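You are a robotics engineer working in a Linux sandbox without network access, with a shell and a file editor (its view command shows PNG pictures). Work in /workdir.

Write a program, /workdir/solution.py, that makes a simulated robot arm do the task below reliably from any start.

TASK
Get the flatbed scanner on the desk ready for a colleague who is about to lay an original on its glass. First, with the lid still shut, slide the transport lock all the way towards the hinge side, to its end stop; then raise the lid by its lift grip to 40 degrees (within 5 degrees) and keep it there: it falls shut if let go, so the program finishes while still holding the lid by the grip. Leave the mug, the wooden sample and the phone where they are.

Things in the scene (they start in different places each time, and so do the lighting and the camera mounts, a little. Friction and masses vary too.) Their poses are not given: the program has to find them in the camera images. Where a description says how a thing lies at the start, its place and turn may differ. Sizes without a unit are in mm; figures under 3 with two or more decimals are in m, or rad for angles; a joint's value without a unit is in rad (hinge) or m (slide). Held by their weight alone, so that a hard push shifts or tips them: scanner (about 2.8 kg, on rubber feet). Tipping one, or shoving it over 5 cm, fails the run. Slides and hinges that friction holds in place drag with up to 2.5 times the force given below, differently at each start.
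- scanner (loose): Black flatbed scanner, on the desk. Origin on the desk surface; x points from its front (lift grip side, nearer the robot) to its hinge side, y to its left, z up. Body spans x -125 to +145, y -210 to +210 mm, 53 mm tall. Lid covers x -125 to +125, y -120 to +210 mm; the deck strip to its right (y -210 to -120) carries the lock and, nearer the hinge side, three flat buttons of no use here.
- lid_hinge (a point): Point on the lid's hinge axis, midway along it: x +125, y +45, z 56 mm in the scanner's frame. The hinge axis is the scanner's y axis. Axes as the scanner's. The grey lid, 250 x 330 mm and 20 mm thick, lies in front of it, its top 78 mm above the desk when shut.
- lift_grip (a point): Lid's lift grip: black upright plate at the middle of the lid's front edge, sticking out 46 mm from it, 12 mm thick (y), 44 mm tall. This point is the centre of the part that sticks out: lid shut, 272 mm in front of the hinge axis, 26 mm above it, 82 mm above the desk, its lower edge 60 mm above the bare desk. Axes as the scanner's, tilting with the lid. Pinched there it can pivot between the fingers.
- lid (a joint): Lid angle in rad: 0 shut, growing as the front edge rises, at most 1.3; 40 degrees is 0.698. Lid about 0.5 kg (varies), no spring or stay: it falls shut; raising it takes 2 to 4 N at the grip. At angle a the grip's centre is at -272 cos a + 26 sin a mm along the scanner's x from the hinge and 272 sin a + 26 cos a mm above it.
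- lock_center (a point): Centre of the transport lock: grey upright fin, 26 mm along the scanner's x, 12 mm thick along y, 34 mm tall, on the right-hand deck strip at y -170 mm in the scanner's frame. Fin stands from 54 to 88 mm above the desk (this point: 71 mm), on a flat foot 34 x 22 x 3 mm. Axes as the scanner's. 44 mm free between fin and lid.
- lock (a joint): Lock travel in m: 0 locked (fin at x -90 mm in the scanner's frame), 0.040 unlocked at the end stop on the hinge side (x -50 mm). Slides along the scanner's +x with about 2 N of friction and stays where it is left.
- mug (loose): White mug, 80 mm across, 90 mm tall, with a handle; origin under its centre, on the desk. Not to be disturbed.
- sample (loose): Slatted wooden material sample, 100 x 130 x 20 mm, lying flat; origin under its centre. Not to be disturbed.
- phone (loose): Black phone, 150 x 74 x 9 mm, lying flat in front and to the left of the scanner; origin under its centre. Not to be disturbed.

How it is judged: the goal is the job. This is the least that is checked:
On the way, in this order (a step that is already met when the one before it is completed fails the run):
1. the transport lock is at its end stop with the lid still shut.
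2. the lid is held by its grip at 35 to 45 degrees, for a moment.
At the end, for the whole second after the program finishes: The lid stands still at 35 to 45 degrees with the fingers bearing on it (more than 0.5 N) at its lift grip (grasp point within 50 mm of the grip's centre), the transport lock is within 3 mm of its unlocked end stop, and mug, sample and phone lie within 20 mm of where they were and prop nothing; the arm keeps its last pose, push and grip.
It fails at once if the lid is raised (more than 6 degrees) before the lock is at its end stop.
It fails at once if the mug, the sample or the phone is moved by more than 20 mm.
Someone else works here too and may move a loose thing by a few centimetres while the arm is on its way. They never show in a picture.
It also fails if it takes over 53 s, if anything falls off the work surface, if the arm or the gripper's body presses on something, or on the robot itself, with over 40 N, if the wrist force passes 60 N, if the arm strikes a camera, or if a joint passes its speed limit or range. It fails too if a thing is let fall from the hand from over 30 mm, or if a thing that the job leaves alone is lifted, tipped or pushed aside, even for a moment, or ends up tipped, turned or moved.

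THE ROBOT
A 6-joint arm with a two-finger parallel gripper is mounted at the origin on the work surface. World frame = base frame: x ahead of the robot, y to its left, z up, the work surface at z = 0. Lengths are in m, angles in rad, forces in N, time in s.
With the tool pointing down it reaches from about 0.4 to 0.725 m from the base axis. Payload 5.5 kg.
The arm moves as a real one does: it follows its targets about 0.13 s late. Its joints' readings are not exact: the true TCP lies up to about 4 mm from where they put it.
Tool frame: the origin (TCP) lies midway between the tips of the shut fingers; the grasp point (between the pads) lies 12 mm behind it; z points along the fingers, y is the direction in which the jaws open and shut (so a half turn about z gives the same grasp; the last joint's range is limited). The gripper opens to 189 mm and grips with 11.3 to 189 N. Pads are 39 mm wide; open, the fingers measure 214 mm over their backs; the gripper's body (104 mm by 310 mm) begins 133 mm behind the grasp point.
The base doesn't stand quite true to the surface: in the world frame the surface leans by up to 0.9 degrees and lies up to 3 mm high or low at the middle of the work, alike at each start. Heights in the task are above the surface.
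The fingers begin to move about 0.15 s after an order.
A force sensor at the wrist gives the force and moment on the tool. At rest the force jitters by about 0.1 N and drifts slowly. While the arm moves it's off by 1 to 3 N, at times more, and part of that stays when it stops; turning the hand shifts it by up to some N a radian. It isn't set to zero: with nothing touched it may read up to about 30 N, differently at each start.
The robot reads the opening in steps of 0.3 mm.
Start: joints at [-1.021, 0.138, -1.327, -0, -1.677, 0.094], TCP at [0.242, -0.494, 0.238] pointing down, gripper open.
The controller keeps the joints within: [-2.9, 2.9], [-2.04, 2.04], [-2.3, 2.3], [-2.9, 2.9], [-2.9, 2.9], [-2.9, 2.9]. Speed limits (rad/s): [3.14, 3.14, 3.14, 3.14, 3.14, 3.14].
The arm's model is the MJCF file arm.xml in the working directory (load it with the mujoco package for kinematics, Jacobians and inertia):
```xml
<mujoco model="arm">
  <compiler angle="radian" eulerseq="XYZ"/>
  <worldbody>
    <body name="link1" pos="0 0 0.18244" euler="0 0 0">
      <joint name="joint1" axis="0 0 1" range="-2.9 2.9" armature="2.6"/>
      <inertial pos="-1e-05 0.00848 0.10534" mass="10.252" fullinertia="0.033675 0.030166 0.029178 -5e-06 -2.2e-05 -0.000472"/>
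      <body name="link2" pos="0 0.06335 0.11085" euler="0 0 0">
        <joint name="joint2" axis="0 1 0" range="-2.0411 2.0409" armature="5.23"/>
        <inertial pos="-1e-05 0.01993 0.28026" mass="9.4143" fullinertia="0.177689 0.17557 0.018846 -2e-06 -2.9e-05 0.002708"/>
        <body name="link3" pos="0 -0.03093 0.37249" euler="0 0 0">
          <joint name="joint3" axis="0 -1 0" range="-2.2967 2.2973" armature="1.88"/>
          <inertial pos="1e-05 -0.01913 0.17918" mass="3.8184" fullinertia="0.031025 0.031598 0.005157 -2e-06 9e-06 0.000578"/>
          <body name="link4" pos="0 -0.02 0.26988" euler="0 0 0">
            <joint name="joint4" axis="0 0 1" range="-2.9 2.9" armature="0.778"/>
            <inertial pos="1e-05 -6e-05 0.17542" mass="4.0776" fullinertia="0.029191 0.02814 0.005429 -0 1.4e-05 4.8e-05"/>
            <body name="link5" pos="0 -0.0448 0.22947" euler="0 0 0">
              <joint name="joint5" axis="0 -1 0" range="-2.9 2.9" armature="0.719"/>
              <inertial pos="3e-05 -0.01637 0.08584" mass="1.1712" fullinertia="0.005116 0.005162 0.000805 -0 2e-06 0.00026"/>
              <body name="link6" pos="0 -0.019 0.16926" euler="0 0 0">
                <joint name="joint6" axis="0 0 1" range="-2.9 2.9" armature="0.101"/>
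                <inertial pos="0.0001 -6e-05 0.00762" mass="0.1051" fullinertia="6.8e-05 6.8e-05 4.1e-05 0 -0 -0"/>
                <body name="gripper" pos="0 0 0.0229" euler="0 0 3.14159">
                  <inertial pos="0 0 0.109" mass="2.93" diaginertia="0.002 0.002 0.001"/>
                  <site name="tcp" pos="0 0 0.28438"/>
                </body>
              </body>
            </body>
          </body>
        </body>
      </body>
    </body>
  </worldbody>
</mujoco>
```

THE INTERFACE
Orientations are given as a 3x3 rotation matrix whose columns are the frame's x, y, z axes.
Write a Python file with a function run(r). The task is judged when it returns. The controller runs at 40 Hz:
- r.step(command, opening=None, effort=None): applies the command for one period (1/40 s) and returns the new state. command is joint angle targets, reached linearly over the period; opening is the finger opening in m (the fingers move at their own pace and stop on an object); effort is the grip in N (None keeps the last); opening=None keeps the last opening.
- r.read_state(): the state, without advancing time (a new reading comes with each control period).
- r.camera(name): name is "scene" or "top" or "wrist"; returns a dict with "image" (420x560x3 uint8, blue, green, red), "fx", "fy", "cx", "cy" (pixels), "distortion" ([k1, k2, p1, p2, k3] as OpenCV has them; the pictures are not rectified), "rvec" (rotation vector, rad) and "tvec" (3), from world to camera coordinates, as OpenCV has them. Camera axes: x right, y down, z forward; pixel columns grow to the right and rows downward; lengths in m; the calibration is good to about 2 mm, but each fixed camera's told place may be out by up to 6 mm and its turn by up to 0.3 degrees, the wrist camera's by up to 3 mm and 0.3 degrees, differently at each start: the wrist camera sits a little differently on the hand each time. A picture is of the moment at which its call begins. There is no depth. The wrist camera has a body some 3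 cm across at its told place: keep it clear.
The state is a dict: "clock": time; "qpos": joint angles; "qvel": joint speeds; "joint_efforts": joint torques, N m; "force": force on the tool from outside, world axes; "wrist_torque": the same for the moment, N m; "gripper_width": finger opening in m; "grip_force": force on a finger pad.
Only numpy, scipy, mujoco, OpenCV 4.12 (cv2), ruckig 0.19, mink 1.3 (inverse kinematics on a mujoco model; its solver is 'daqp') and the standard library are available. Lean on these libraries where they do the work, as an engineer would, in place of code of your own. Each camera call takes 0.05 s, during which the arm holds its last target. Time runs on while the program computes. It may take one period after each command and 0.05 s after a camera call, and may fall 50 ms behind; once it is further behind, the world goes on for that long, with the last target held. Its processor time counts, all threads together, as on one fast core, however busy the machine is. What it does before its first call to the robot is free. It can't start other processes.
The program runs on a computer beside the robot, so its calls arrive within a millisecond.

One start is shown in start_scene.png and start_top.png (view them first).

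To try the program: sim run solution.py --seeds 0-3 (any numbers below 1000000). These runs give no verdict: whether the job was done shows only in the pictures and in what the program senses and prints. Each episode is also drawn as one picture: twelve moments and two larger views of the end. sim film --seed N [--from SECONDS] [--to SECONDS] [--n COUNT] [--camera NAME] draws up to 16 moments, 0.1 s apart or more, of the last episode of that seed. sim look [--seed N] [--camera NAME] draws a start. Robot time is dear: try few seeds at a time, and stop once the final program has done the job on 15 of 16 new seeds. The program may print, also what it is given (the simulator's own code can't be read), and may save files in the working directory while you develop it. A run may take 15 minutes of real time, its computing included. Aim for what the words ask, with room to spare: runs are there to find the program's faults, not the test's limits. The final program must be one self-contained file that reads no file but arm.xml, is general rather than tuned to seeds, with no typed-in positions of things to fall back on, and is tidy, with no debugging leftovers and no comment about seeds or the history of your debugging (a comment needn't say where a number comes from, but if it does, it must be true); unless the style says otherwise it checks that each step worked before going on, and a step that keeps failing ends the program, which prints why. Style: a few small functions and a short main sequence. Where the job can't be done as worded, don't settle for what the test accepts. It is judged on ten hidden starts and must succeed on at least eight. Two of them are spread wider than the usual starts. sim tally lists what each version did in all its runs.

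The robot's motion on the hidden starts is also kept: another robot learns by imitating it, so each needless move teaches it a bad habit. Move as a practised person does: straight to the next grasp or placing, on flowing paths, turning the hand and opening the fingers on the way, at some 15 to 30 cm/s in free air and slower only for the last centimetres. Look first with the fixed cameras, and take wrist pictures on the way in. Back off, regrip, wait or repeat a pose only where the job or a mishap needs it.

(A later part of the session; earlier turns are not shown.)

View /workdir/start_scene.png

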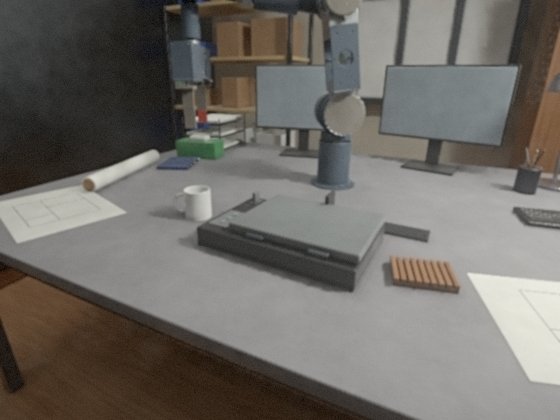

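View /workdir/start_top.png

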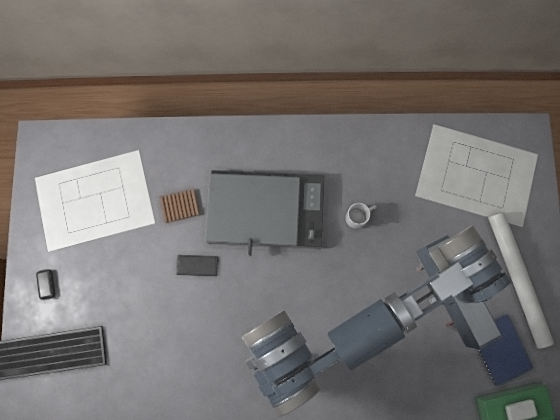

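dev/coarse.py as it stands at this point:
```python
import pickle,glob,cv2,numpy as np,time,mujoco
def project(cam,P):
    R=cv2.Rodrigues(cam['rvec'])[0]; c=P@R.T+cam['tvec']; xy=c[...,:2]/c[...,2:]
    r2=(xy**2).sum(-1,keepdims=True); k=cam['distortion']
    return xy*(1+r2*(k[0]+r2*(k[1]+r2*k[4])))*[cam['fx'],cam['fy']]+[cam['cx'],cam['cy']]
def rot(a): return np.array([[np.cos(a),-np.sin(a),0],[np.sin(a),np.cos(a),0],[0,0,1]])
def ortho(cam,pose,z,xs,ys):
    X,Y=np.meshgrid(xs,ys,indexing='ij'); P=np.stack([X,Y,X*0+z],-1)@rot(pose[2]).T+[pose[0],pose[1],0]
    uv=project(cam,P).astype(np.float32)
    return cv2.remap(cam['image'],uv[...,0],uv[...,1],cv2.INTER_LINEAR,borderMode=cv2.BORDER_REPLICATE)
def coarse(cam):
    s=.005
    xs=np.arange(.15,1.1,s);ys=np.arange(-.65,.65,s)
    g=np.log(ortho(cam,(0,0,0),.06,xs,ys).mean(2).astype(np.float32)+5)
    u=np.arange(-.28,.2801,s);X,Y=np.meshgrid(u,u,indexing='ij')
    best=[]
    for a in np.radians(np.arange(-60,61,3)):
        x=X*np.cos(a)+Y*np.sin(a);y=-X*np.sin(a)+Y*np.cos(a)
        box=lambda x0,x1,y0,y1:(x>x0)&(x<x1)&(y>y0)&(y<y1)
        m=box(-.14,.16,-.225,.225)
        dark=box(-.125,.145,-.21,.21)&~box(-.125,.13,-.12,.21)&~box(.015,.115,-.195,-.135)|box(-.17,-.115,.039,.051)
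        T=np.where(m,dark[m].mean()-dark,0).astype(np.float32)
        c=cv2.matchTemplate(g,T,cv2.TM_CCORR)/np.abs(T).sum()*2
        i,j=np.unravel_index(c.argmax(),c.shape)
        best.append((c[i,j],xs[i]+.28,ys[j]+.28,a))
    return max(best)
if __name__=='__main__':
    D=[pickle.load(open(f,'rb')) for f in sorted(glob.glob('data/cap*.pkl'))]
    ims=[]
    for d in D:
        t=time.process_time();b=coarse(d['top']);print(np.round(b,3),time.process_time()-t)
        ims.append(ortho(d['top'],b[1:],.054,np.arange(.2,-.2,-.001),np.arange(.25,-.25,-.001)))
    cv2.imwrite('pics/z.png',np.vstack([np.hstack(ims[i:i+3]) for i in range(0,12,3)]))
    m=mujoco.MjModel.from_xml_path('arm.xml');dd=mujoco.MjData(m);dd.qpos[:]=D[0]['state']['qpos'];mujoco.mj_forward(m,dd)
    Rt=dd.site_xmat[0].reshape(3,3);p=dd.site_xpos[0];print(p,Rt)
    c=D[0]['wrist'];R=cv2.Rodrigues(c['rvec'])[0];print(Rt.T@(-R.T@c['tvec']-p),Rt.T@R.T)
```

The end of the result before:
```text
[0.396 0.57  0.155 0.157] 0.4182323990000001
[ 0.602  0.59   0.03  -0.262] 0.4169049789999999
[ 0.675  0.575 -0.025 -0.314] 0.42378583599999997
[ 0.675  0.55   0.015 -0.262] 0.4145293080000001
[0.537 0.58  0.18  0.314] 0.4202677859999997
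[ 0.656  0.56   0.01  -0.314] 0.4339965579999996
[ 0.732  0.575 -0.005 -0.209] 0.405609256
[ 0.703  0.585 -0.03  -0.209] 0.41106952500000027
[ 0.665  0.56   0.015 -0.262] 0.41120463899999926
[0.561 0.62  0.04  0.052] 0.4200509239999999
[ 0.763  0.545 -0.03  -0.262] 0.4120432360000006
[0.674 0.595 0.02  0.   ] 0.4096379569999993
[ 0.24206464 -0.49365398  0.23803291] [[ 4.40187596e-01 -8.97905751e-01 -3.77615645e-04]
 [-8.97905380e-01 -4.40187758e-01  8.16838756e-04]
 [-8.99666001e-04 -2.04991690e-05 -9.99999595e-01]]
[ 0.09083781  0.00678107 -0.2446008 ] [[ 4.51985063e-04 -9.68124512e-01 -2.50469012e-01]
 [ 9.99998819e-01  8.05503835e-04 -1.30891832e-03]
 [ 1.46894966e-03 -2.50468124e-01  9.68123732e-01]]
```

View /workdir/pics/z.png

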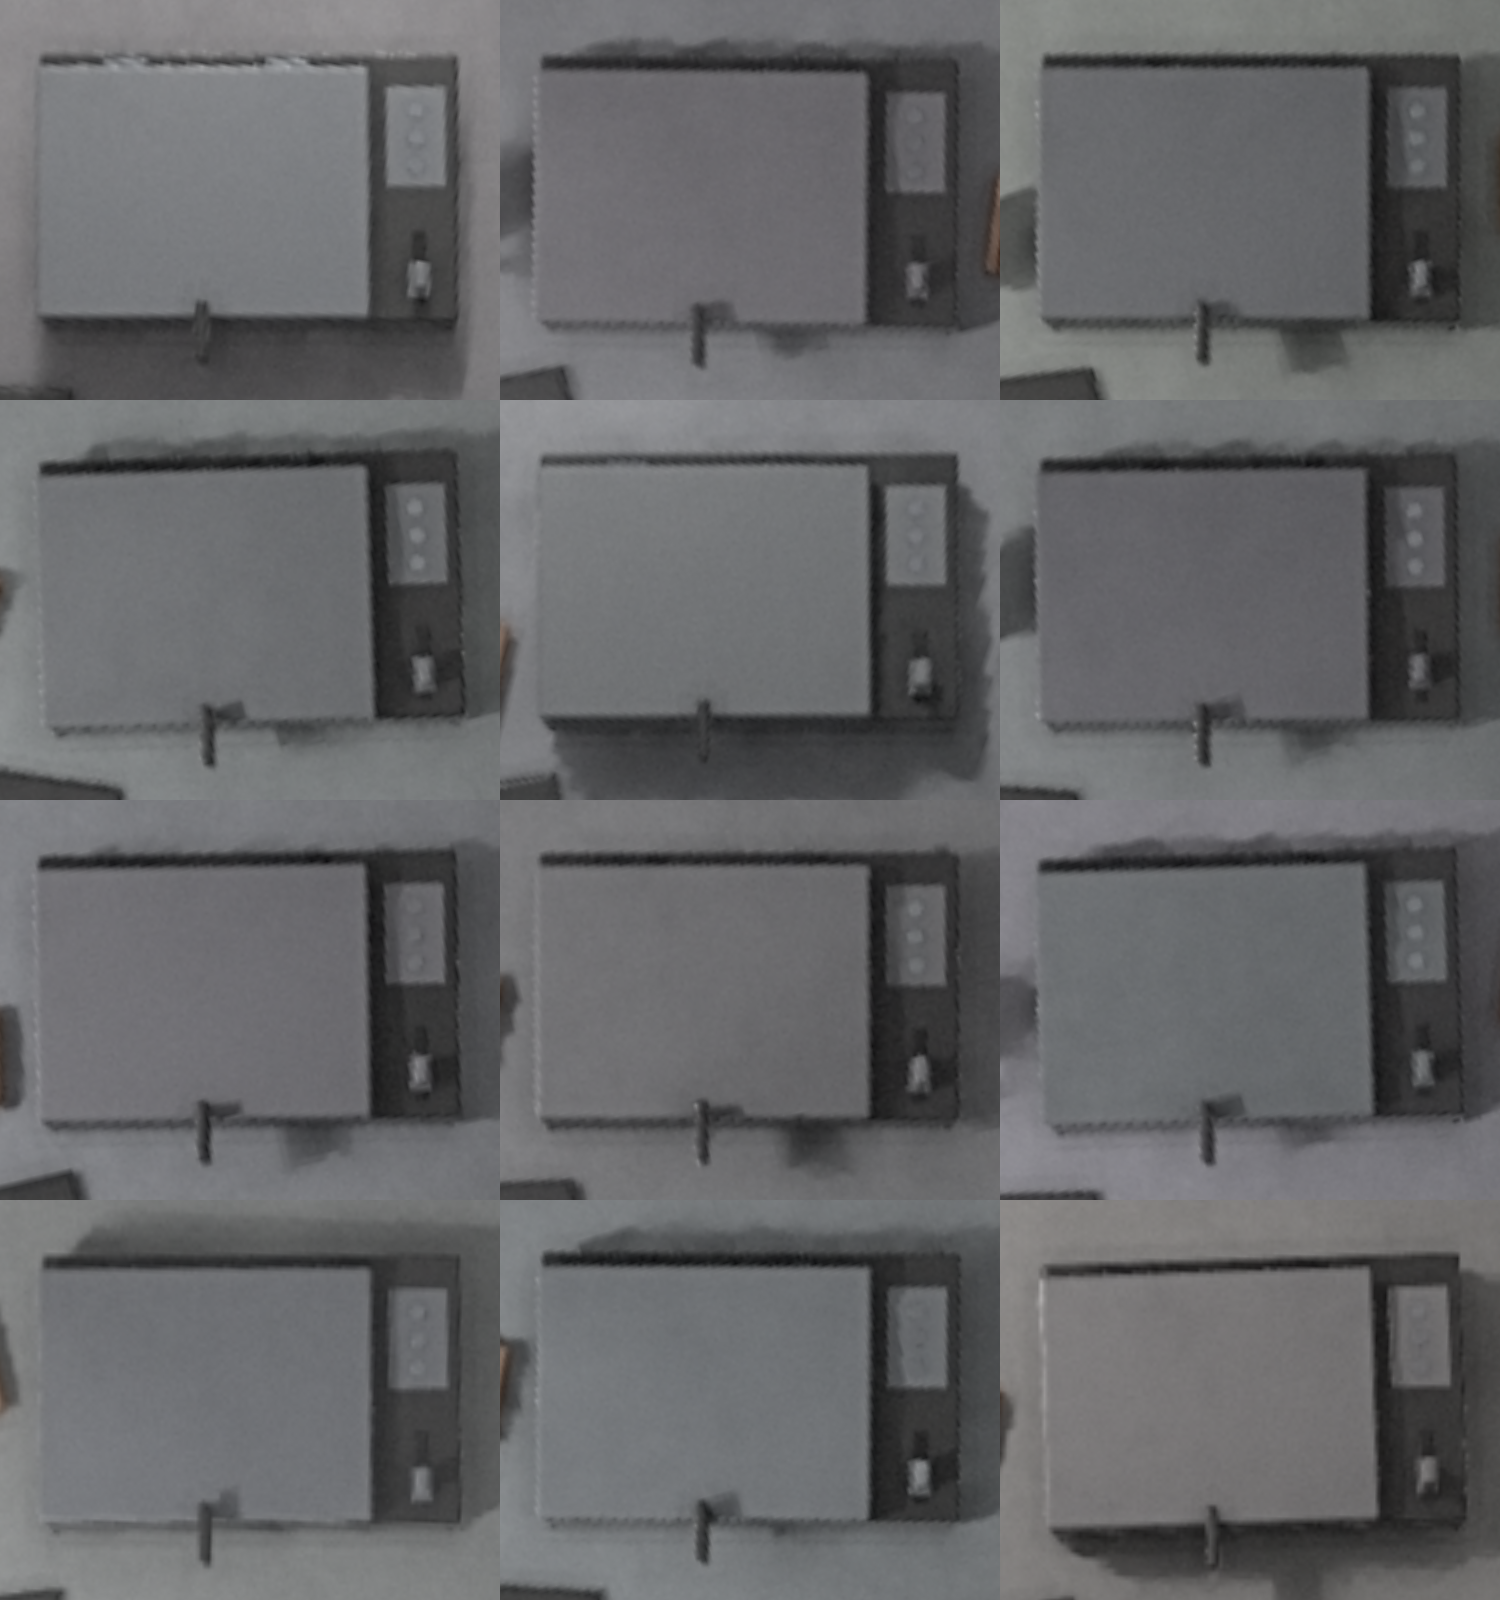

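```bash
cd /workdir; python3 - <<'E'
src=open('dev/coarse.py').read().split("if __name__")[0]
src+='''
import os
from scipy.spatial.transform import Rotation as Rot
m=mujoco.MjModel.from_xml_path('arm.xml');dd=mujoco.MjData(m)
def fk(q):
    dd.qpos[:]=q;mujoco.mj_kinematics(m,dd);mujoco.mj_comPos(m,dd);return dd.site_xpos[0].copy(),dd.site_xmat[0].reshape(3,3).copy()
def ik(x,q):
    R=rot(x[3])@np.diag([1,-1,-1]);J=np.zeros((6,6));q=q.copy()
    for _ in range(4):
        p,Rc=fk(q);mujoco.mj_jacSite(m,dd,J[:3],J[3:],0)
        q+=np.linalg.solve(J,np.r_[x[:3]-p,Rot.from_matrix(R@Rc.T).as_rotvec()])
    return q
def run(r):
    s=r.read_state();d={n:r.camera(n) for n in ("scene","top","wrist")};d['state']=s;d['pics']=[];d['log']=[]
    _,x,y,a=coarse(d['top']);q=s['qpos'].copy();p,R=fk(q);cur=np.r_[p,np.arctan2(R[1,0],R[0,0])]
    for loc,o,T in [((-.14,-.25,.22),0,2.2),((-.135,-.17,.17),0,.8),((-.135,-.17,.11),0,.7),((-.15,-.08,.15),.05,.8),((-.155,.045,.17),.05,.8),((-.155,.045,.125),.05,.6)]:
        goal=np.r_[rot(a)@loc+[x,y,0],a];n=int(T*40)
        for i in range(1,n+12):
            u=min(i/n,1);u=u**3*(10-15*u+6*u*u);c=cur+(goal-cur)*u;q=ik(c,q);s=r.step(q,o);d['log'].append((c,q,s))
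            if i==n*2//3: d['pics'].append((r.read_state(),r.camera('wrist')))
        cur=goal;d['pics'].append((r.read_state(),r.camera('wrist')))
    pickle.dump(d,open(f'data/w_{x:.3f}_{y:.3f}.pkl','wb'))
'''
open('dev/cap2.py','w').write(src)
E
sim run dev/cap2.py --seeds 0-2; ls data pics
cat > dev/v.py <<'E'
import sys;sys.path.insert(0,'dev')
from cap2 import *
for k,f in enumerate(sorted(glob.glob('data/w_*.pkl'))):
    d=pickle.load(open(f,'rb'));ims=[c['image'] for s,c in d['pics']]
    cv2.imwrite(f'pics/w{k}.png',np.vstack([np.hstack(ims[i:i+3]) for i in range(0,12,3)]))
    for s,c in d['pics']:
        p,Rt=fk(s['qpos']);R=cv2.Rodrigues(c['rvec'])[0];print(round(s['clock'],2),np.round(1000*Rt.T@(-R.T@c['tvec']-p),2),np.round(Rot.from_matrix(Rt.T@R.T).as_rotvec(),4),np.round(s['force'],1),s['gripper_width'])
E
python3 dev/v.py
```

```text
seed 0: ran (9.77 s, 0.17 s of it while the program computed)
  peaks (forces smoothed over 0.04 s; joint_speed as a share of its limit): {'wrist_N': 4.23, 'joint_speed': 0.2}
seed 1: ran (9.81 s, 0.21 s of it while the program computed)
  peaks (forces smoothed over 0.04 s; joint_speed as a share of its limit): {'wrist_N': 5.38, 'joint_speed': 0.26}
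seed 2: ran (9.82 s, 0.22 s of it while the program computed)
  peaks (forces smoothed over 0.04 s; joint_speed as a share of its limit): {'wrist_N': 4.27, 'joint_speed': 0.2}
seed 0 drawn, picture: /workdir/pics/film_15_0.png
seed 1 drawn, picture: /workdir/pics/film_15_1.png
seed 2 drawn, picture: /workdir/pics/film_15_2.png
3 run
data:
cap0_923.pkl
cap10_2276.pkl
cap11_2279.pkl
cap1_922.pkl
cap2_1212.pkl
cap3_1214.pkl
cap4_1213.pkl
cap5_1215.pkl
cap6_1747.pkl
cap7_1744.pkl
cap8_1750.pkl
cap9_1753.pkl
w_0.550_0.015.pkl
w_0.570_0.155.pkl
w_0.585_-0.030.pkl

pics:
film_15_0.png
film_15_1.png
film_15_2.png
m_scene.png
m_top.png
w.png
z.png
1.77 [  90.84    6.78 -244.6 ] [-0.1976 -0.1998  1.561 ] [ -1.4   8.6 -13.5] 0.000339
2.85 [  90.84    6.78 -244.6 ] [-0.1976 -0.1998  1.561 ] [ -3.3   5.9 -13.3] 0.000339
3.42 [  90.84    6.78 -244.6 ] [-0.1976 -0.1998  1.561 ] [ -3.7   5.9 -12.9] 0.000339
4.03 [  90.84    6.78 -244.6 ] [-0.1976 -0.1998  1.561 ] [ -3.5   6.1 -13.1] 0.000339
4.53 [  90.84    6.78 -244.6 ] [-0.1976 -0.1998  1.561 ] [ -3.    6.6 -12.6] 0.000339
5.1 [  90.84    6.78 -244.6 ] [-0.1976 -0.1998  1.561 ] [ -3.5   6.1 -13.4] 0.000339
5.67 [  90.84    6.78 -244.6 ] [-0.1976 -0.1998  1.561 ] [ -2.8   6.  -12.7] 0.049833
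6.28 [  90.84    6.78 -244.6 ] [-0.1976 -0.1998  1.561 ] [ -3.3   6.1 -13.3] 0.049833
6.85 [  90.84    6.78 -244.61] [-0.1976 -0.1998  1.561 ] [ -2.3   5.9 -12.3] 0.049833
7.45 [  90.84    6.78 -244.6 ] [-0.1976 -0.1998  1.561 ] [ -3.1   5.8 -13.4] 0.049833
7.9 [  90.84    6.78 -244.6 ] [-0.1976 -0.1998  1.561 ] [ -3.2   6.9 -12.5] 0.049833
8.43 [  90.84    6.78 -244.6 ] [-0.1976 -0.1998  1.561 ] [ -3.5   5.9 -12.9] 0.049833
1.81 [  90.84    6.78 -244.6 ] [-0.1976 -0.1998  1.561 ] [ 4.  -1.4 -3.4] 0.000339
2.88 [  90.84    6.78 -244.6 ] [-0.1976 -0.1998  1.561 ] [ 2.9 -0.2 -3.4] 0.000339
3.46 [  90.84    6.78 -244.6 ] [-0.1976 -0.1998  1.561 ] [ 3.2 -0.6 -2.9] 0.000339
4.06 [  90.84    6.78 -244.6 ] [-0.1976 -0.1998  1.561 ] [ 3.3 -0.3 -3.2] 0.000339
4.56 [  90.84    6.78 -244.61] [-0.1976 -0.1998  1.561 ] [ 3.7 -0.4 -2.1] 0.000339
5.13 [  90.84    6.78 -244.61] [-0.1976 -0.1998  1.561 ] [ 3.5 -0.4 -3.1] 0.000339
5.71 [  90.84    6.78 -244.6 ] [-0.1976 -0.1998  1.561 ] [ 3.1 -0.6 -4.3] 0.049833
6.31 [  90.84    6.78 -244.6 ] [-0.1976 -0.1998  1.561 ] [ 3.1 -0.4 -3.4] 0.049833
6.88 [  90.84    6.78 -244.6 ] [-0.1976 -0.1998  1.561 ] [ 3.2 -0.6 -3.3] 0.049833
7.48 [  90.84    6.78 -244.6 ] [-0.1976 -0.1998  1.561 ] [ 3.  -0.4 -3.3] 0.049833
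7.93 [  90.84    6.78 -244.6 ] [-0.1976 -0.1998  1.561 ] [ 3.4 -0.9 -2.5] 0.049833
8.46 [  90.84    6.78 -244.61] [-0.1976 -0.1998  1.561 ] [ 3.1 -0.5 -3.2] 0.049833
1.82 [  90.84    6.79 -244.6 ] [-0.1976 -0.1998  1.561 ] [  0.7  -0.5 -12.2] 0.000339
2.89 [  90.84    6.79 -244.6 ] [-0.1976 -0.1998  1.561 ] [ -0.3  -1.2 -11.2] 0.000339
3.47 [  90.84    6.78 -244.6 ] [-0.1976 -0.1998  1.561 ] [ -1.  -1. -11.] 0.000339
4.07 [  90.84    6.79 -244.6 ] [-0.1976 -0.1998  1.561 ] [ -0.   -1.2 -11.1] 0.000339
4.57 [  90.84    6.79 -244.6 ] [-0.1976 -0.1998  1.561 ] [  0.4  -0.6 -10.6] 0.000339
5.14 [  90.85    6.78 -244.6 ] [-0.1976 -0.1998  1.561 ] [ -0.1  -1.  -11.1] 0.000339
5.72 [  90.84    6.78 -244.6 ] [-0.1976 -0.1998  1.561 ] [  0.7  -1.4 -10.4] 0.049833
6.32 [  90.84    6.78 -244.59] [-0.1976 -0.1998  1.561 ] [  0.   -1.4 -11.3] 0.049833
6.89 [  90.84    6.79 -244.59] [-0.1976 -0.1998  1.561 ] [  0.1  -1.2 -10.1] 0.049833
7.49 [  90.84    6.79 -244.6 ] [-0.1976 -0.1998  1.561 ] [ -0.3  -0.8 -11.2] 0.049833
7.94 [  90.84    6.79 -244.59] [-0.1976 -0.1998  1.561 ] [ -0.7  -1.2 -10.8] 0.049833
8.47 [  90.85    6.79 -244.6 ] [-0.1976 -0.1998  1.561 ] [  0.   -1.  -11.3] 0.049833
```

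View /workdir/pics/w0.png

View /workdir/pics/w1.png

View /workdir/pics/film_15_0.png

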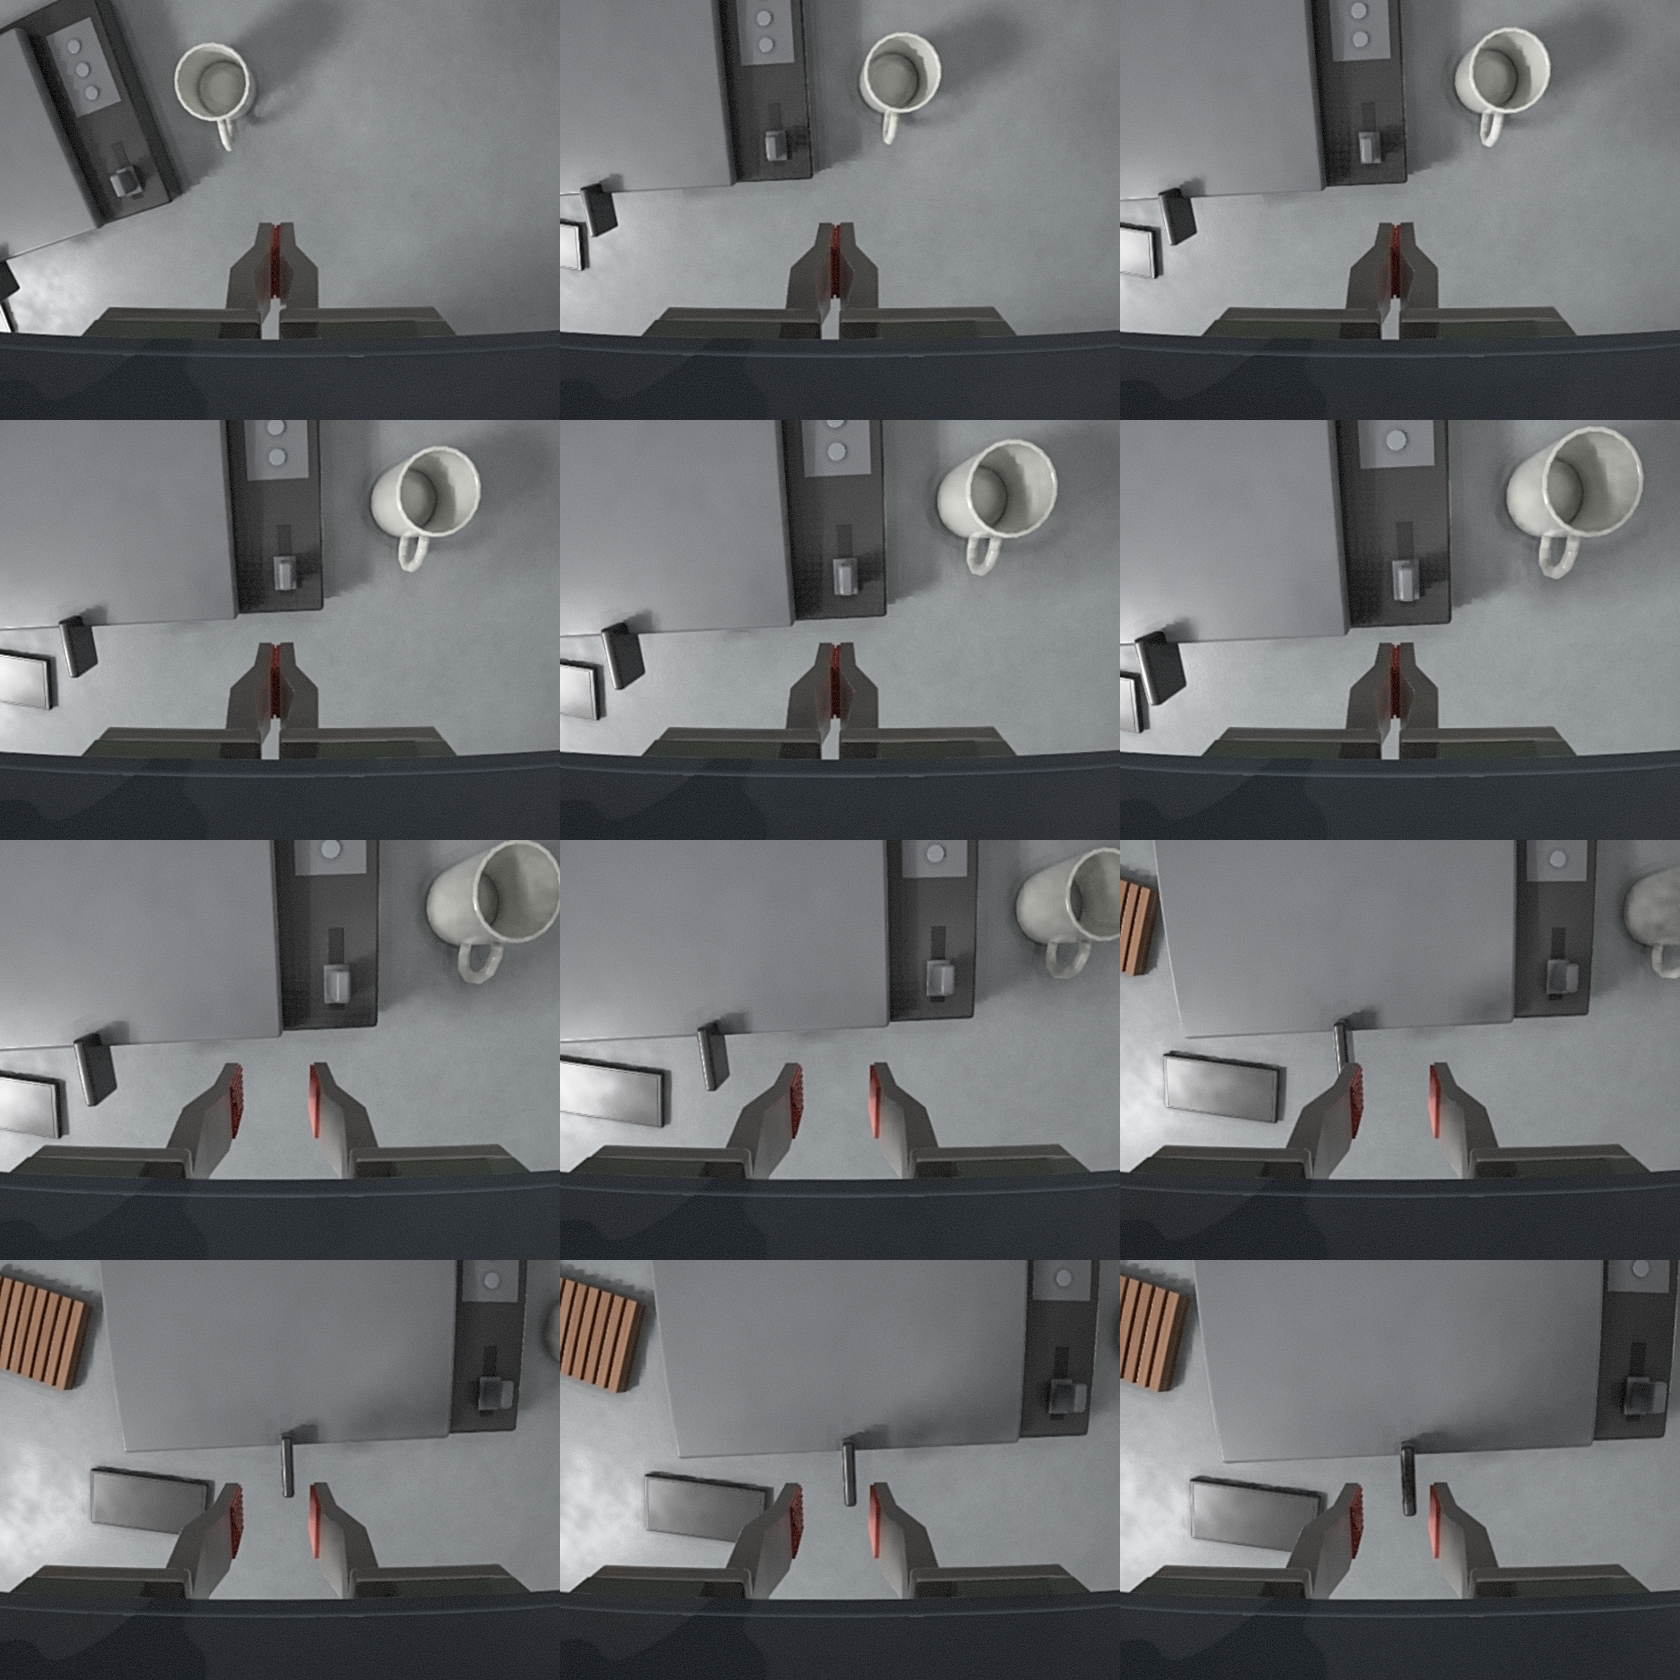

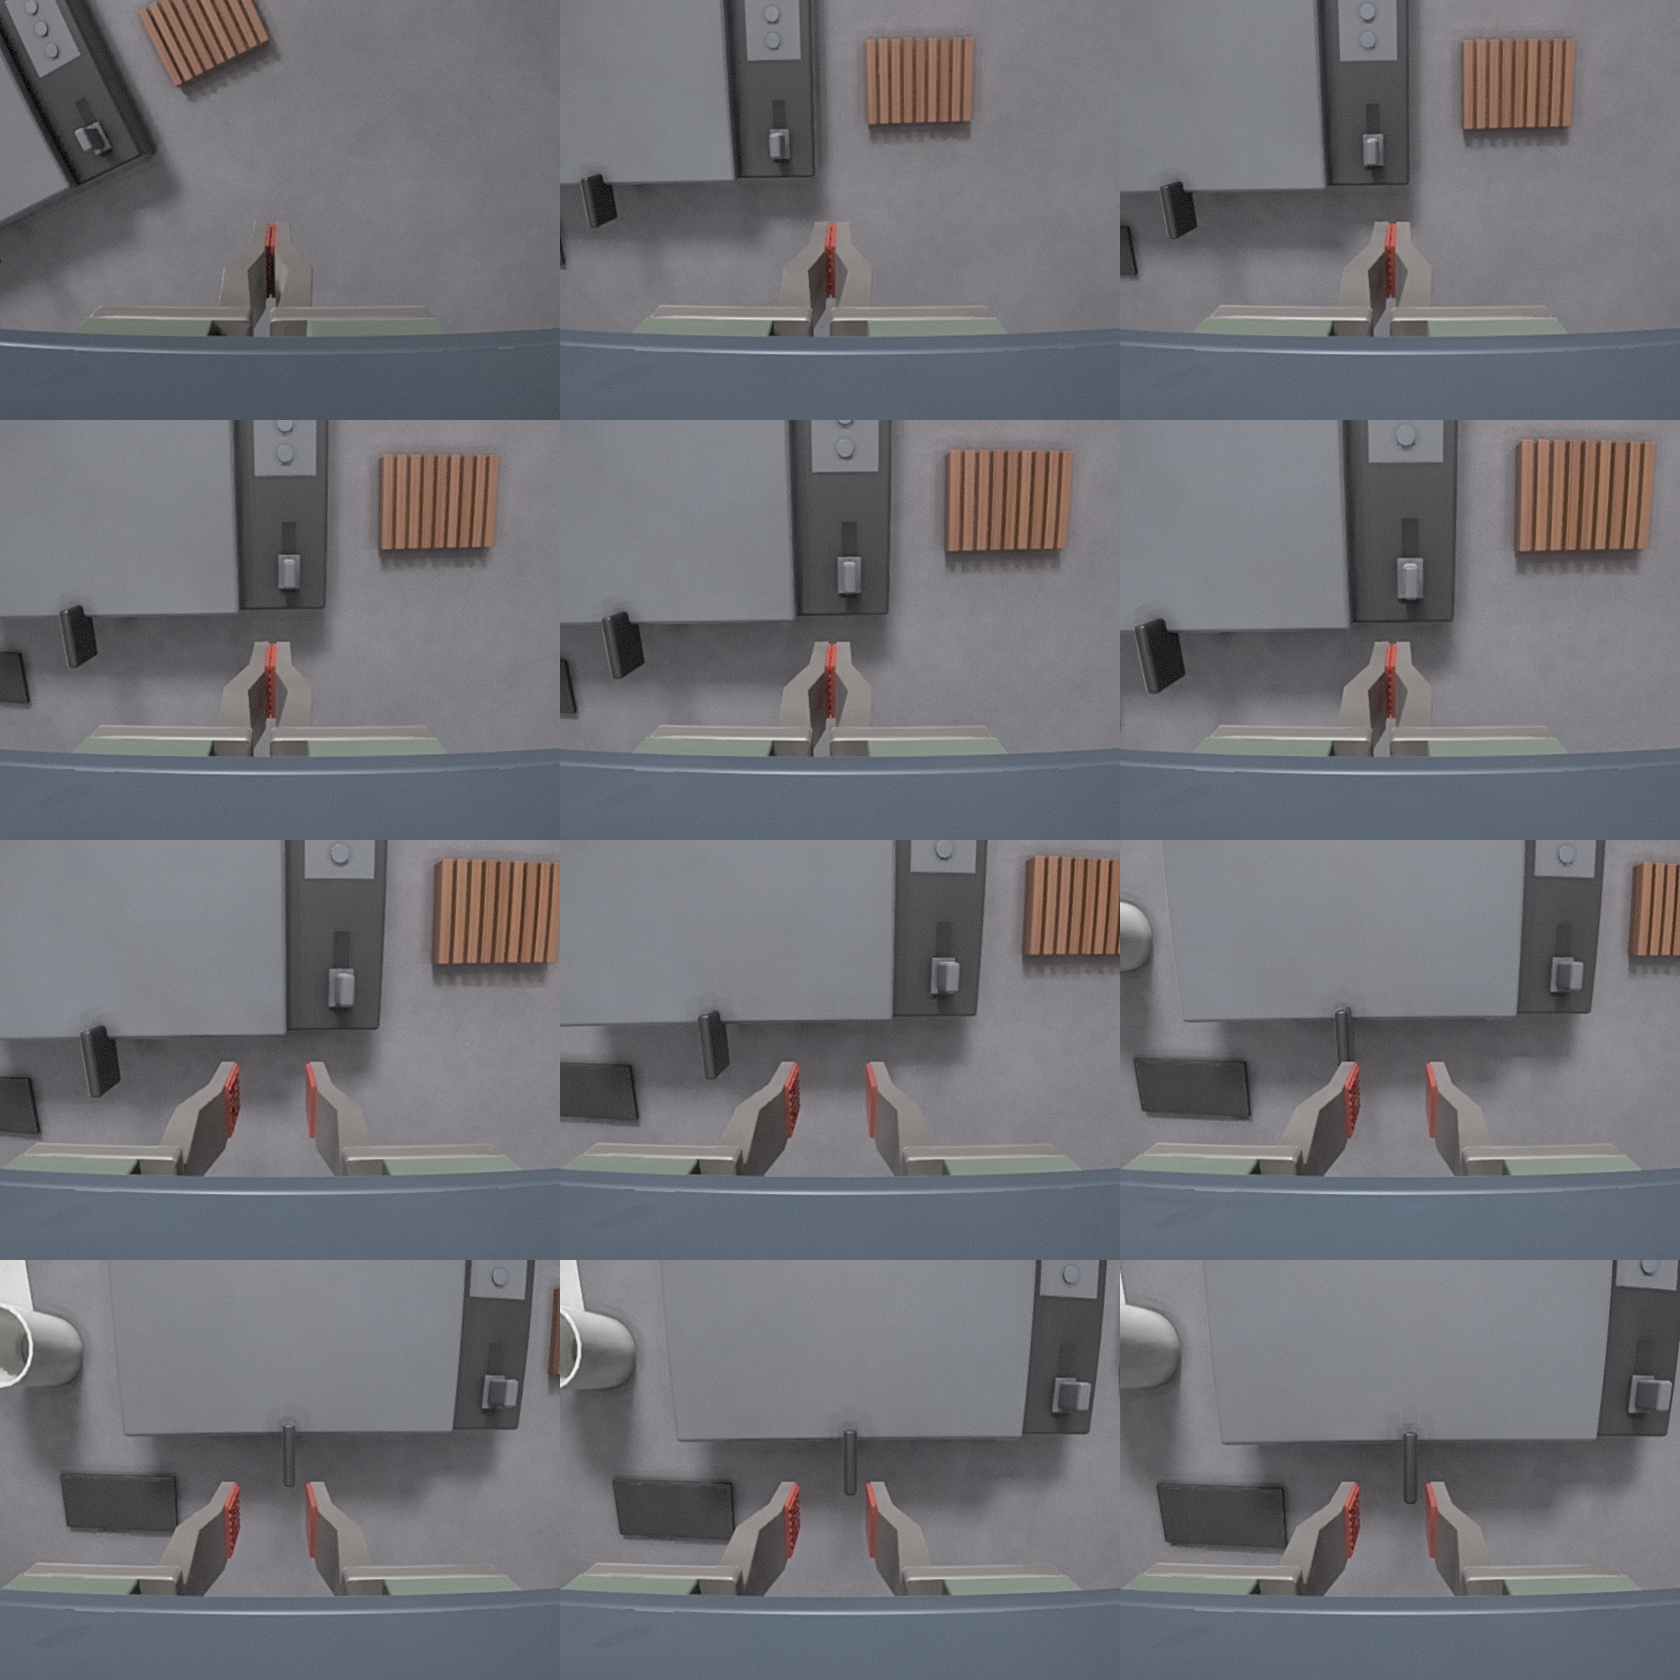

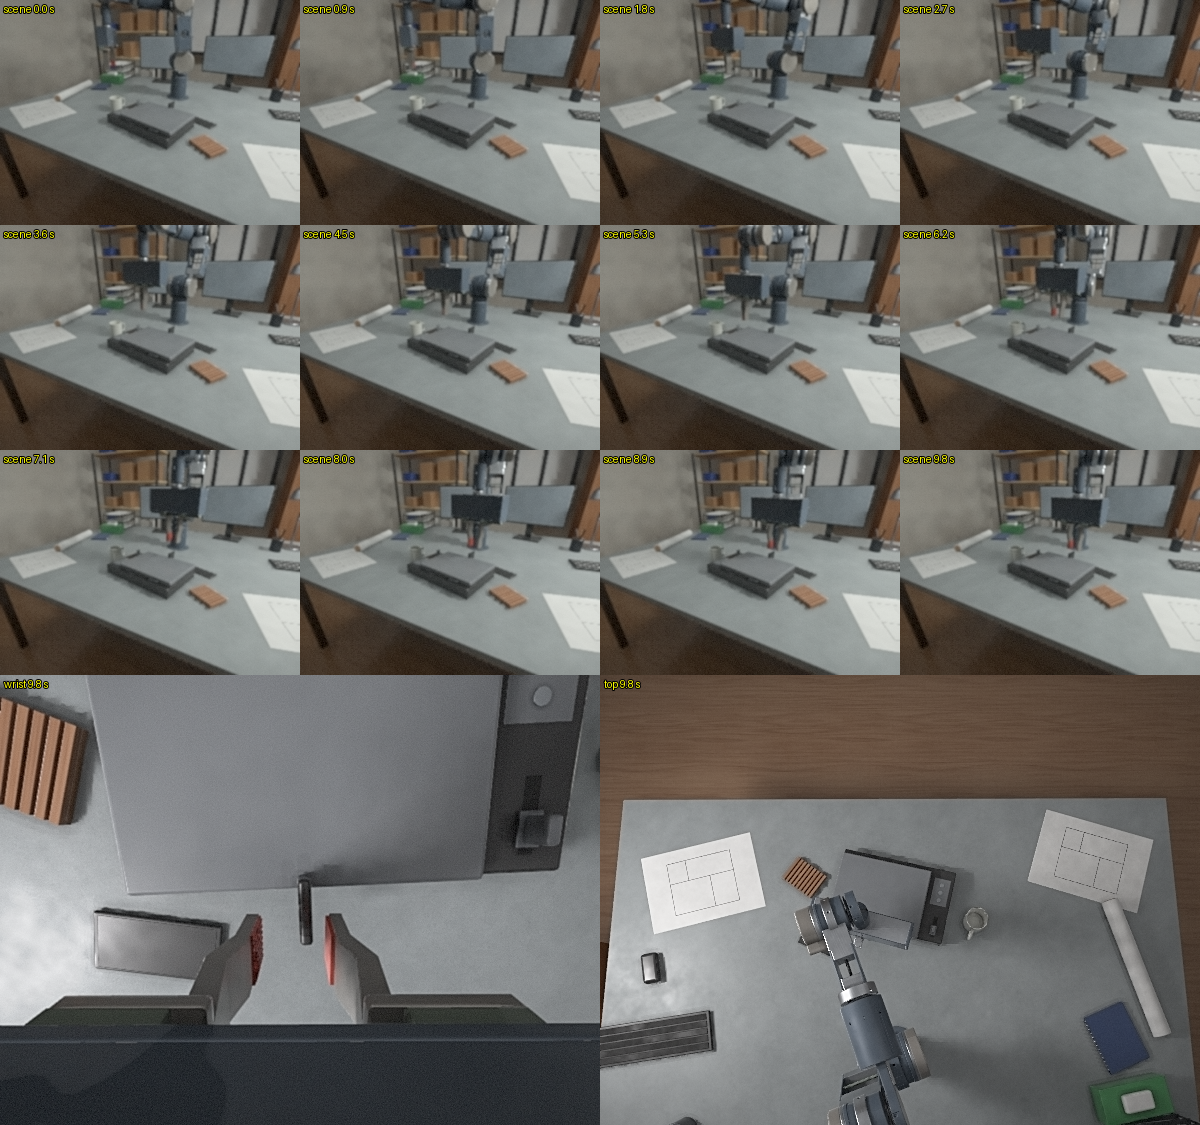

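```bash
cd /workdir; cat > dev/pads.py <<'E'
import sys;sys.path.insert(0,'dev')
from cap2 import *
rows=[];ims=[]
for f in sorted(glob.glob('data/cap*.pkl')):
    d=pickle.load(open(f,'rb'));c=d['wrist'];im=cv2.GaussianBlur(c['image'].astype(np.float32),(0,0),.8)
    red=(im[...,2]-im[...,1])/(im[...,2]+im[...,1]+8)
    p,Rt=fk(d['state']['qpos']);w=d['state']['gripper_width'];row=[]
    for sg in (1,-1):
        u,v=project(c,p+Rt@[0,sg*w/2,-.015]).astype(int);m_=red[v-50:v+50,u-30:u+30]>.17
        m_=cv2.morphologyEx(m_.astype(np.uint8),cv2.MORPH_CLOSE,np.ones((3,3)))
        n,l,st,ce=cv2.connectedComponentsWithStats(m_);k=1+st[1:,4].argmax()
        row+=[*(ce[k]+[u-30,v-50]),st[k,4]]
        t=c['image'].copy()[v-50:v+50,u-30:u+30];t=cv2.resize(t,None,fx=4,fy=4,interpolation=cv2.INTER_CUBIC)
        cs,_=cv2.findContours(cv2.resize((l==k).astype(np.uint8),None,fx=4,fy=4,interpolation=0),0,1);cv2.drawContours(t,cs,-1,(0,255,0),1)
        Q=project(c,p+np.array([[x,sg*w/2,z] for x,z in((.0195,0),(-.0195,0),(-.0195,-.039),(.0195,-.039))])@Rt.T)
        cv2.polylines(t,[((Q-[u-30,v-50]+.5)*4).astype(np.int32)],True,(255,255,0),1);ims.append(t)
    rows.append(row)
rows=np.array(rows);np.set_printoptions(precision=1,suppress=True);print(rows,rows.mean(0),rows.std(0))
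for z in(-.012,-.015,-.018,-.02):print(z,[project(c,p+Rt@[0,sg*w/2,z]) for sg in(1,-1)])
cv2.imwrite('pics/z.png',np.vstack([np.hstack(ims[i:i+8]) for i in (0,8,16)]))
E
python3 dev/pads.py
```

View /workdir/pics/z.png

```text
[[ 410.9  258.5 1461.   131.4  257.9 1590. ]
 [ 410.   257.6 1492.   132.6  257.3 1494. ]
 [ 414.9  259.3 1494.   137.3  258.2 1376. ]
 [ 414.9  258.7 1581.   134.9  259.6 1462. ]
 [ 414.3  252.7 1568.   135.6  252.2 1510. ]
 [ 412.8  254.1 1481.   135.7  255.  1411. ]
 [ 414.4  256.9 1587.   133.3  256.5 1479. ]
 [ 414.2  259.5 1530.   135.9  257.9 1502. ]
 [ 413.5  257.1 1551.   133.3  257.9 1507. ]
 [ 417.   257.7 1599.   134.1  257.7 1580. ]
 [ 413.3  258.3 1498.   133.   256.6 1519. ]
 [ 416.3  256.5 1538.   137.4  265.1  593. ]] [ 413.9  257.2 1531.7  134.6  257.7 1418.6] [  1.9   2.   44.2   1.8   2.9 255.5]
-0.012 [array([402.8, 248.3]), array([144.5, 247.9])]
-0.015 [array([404.2, 249.8]), array([142.9, 249.4])]
-0.018 [array([405.6, 251.4]), array([141.3, 251. ])]
-0.02 [array([406.6, 252.4]), array([140.2, 252. ])]
```

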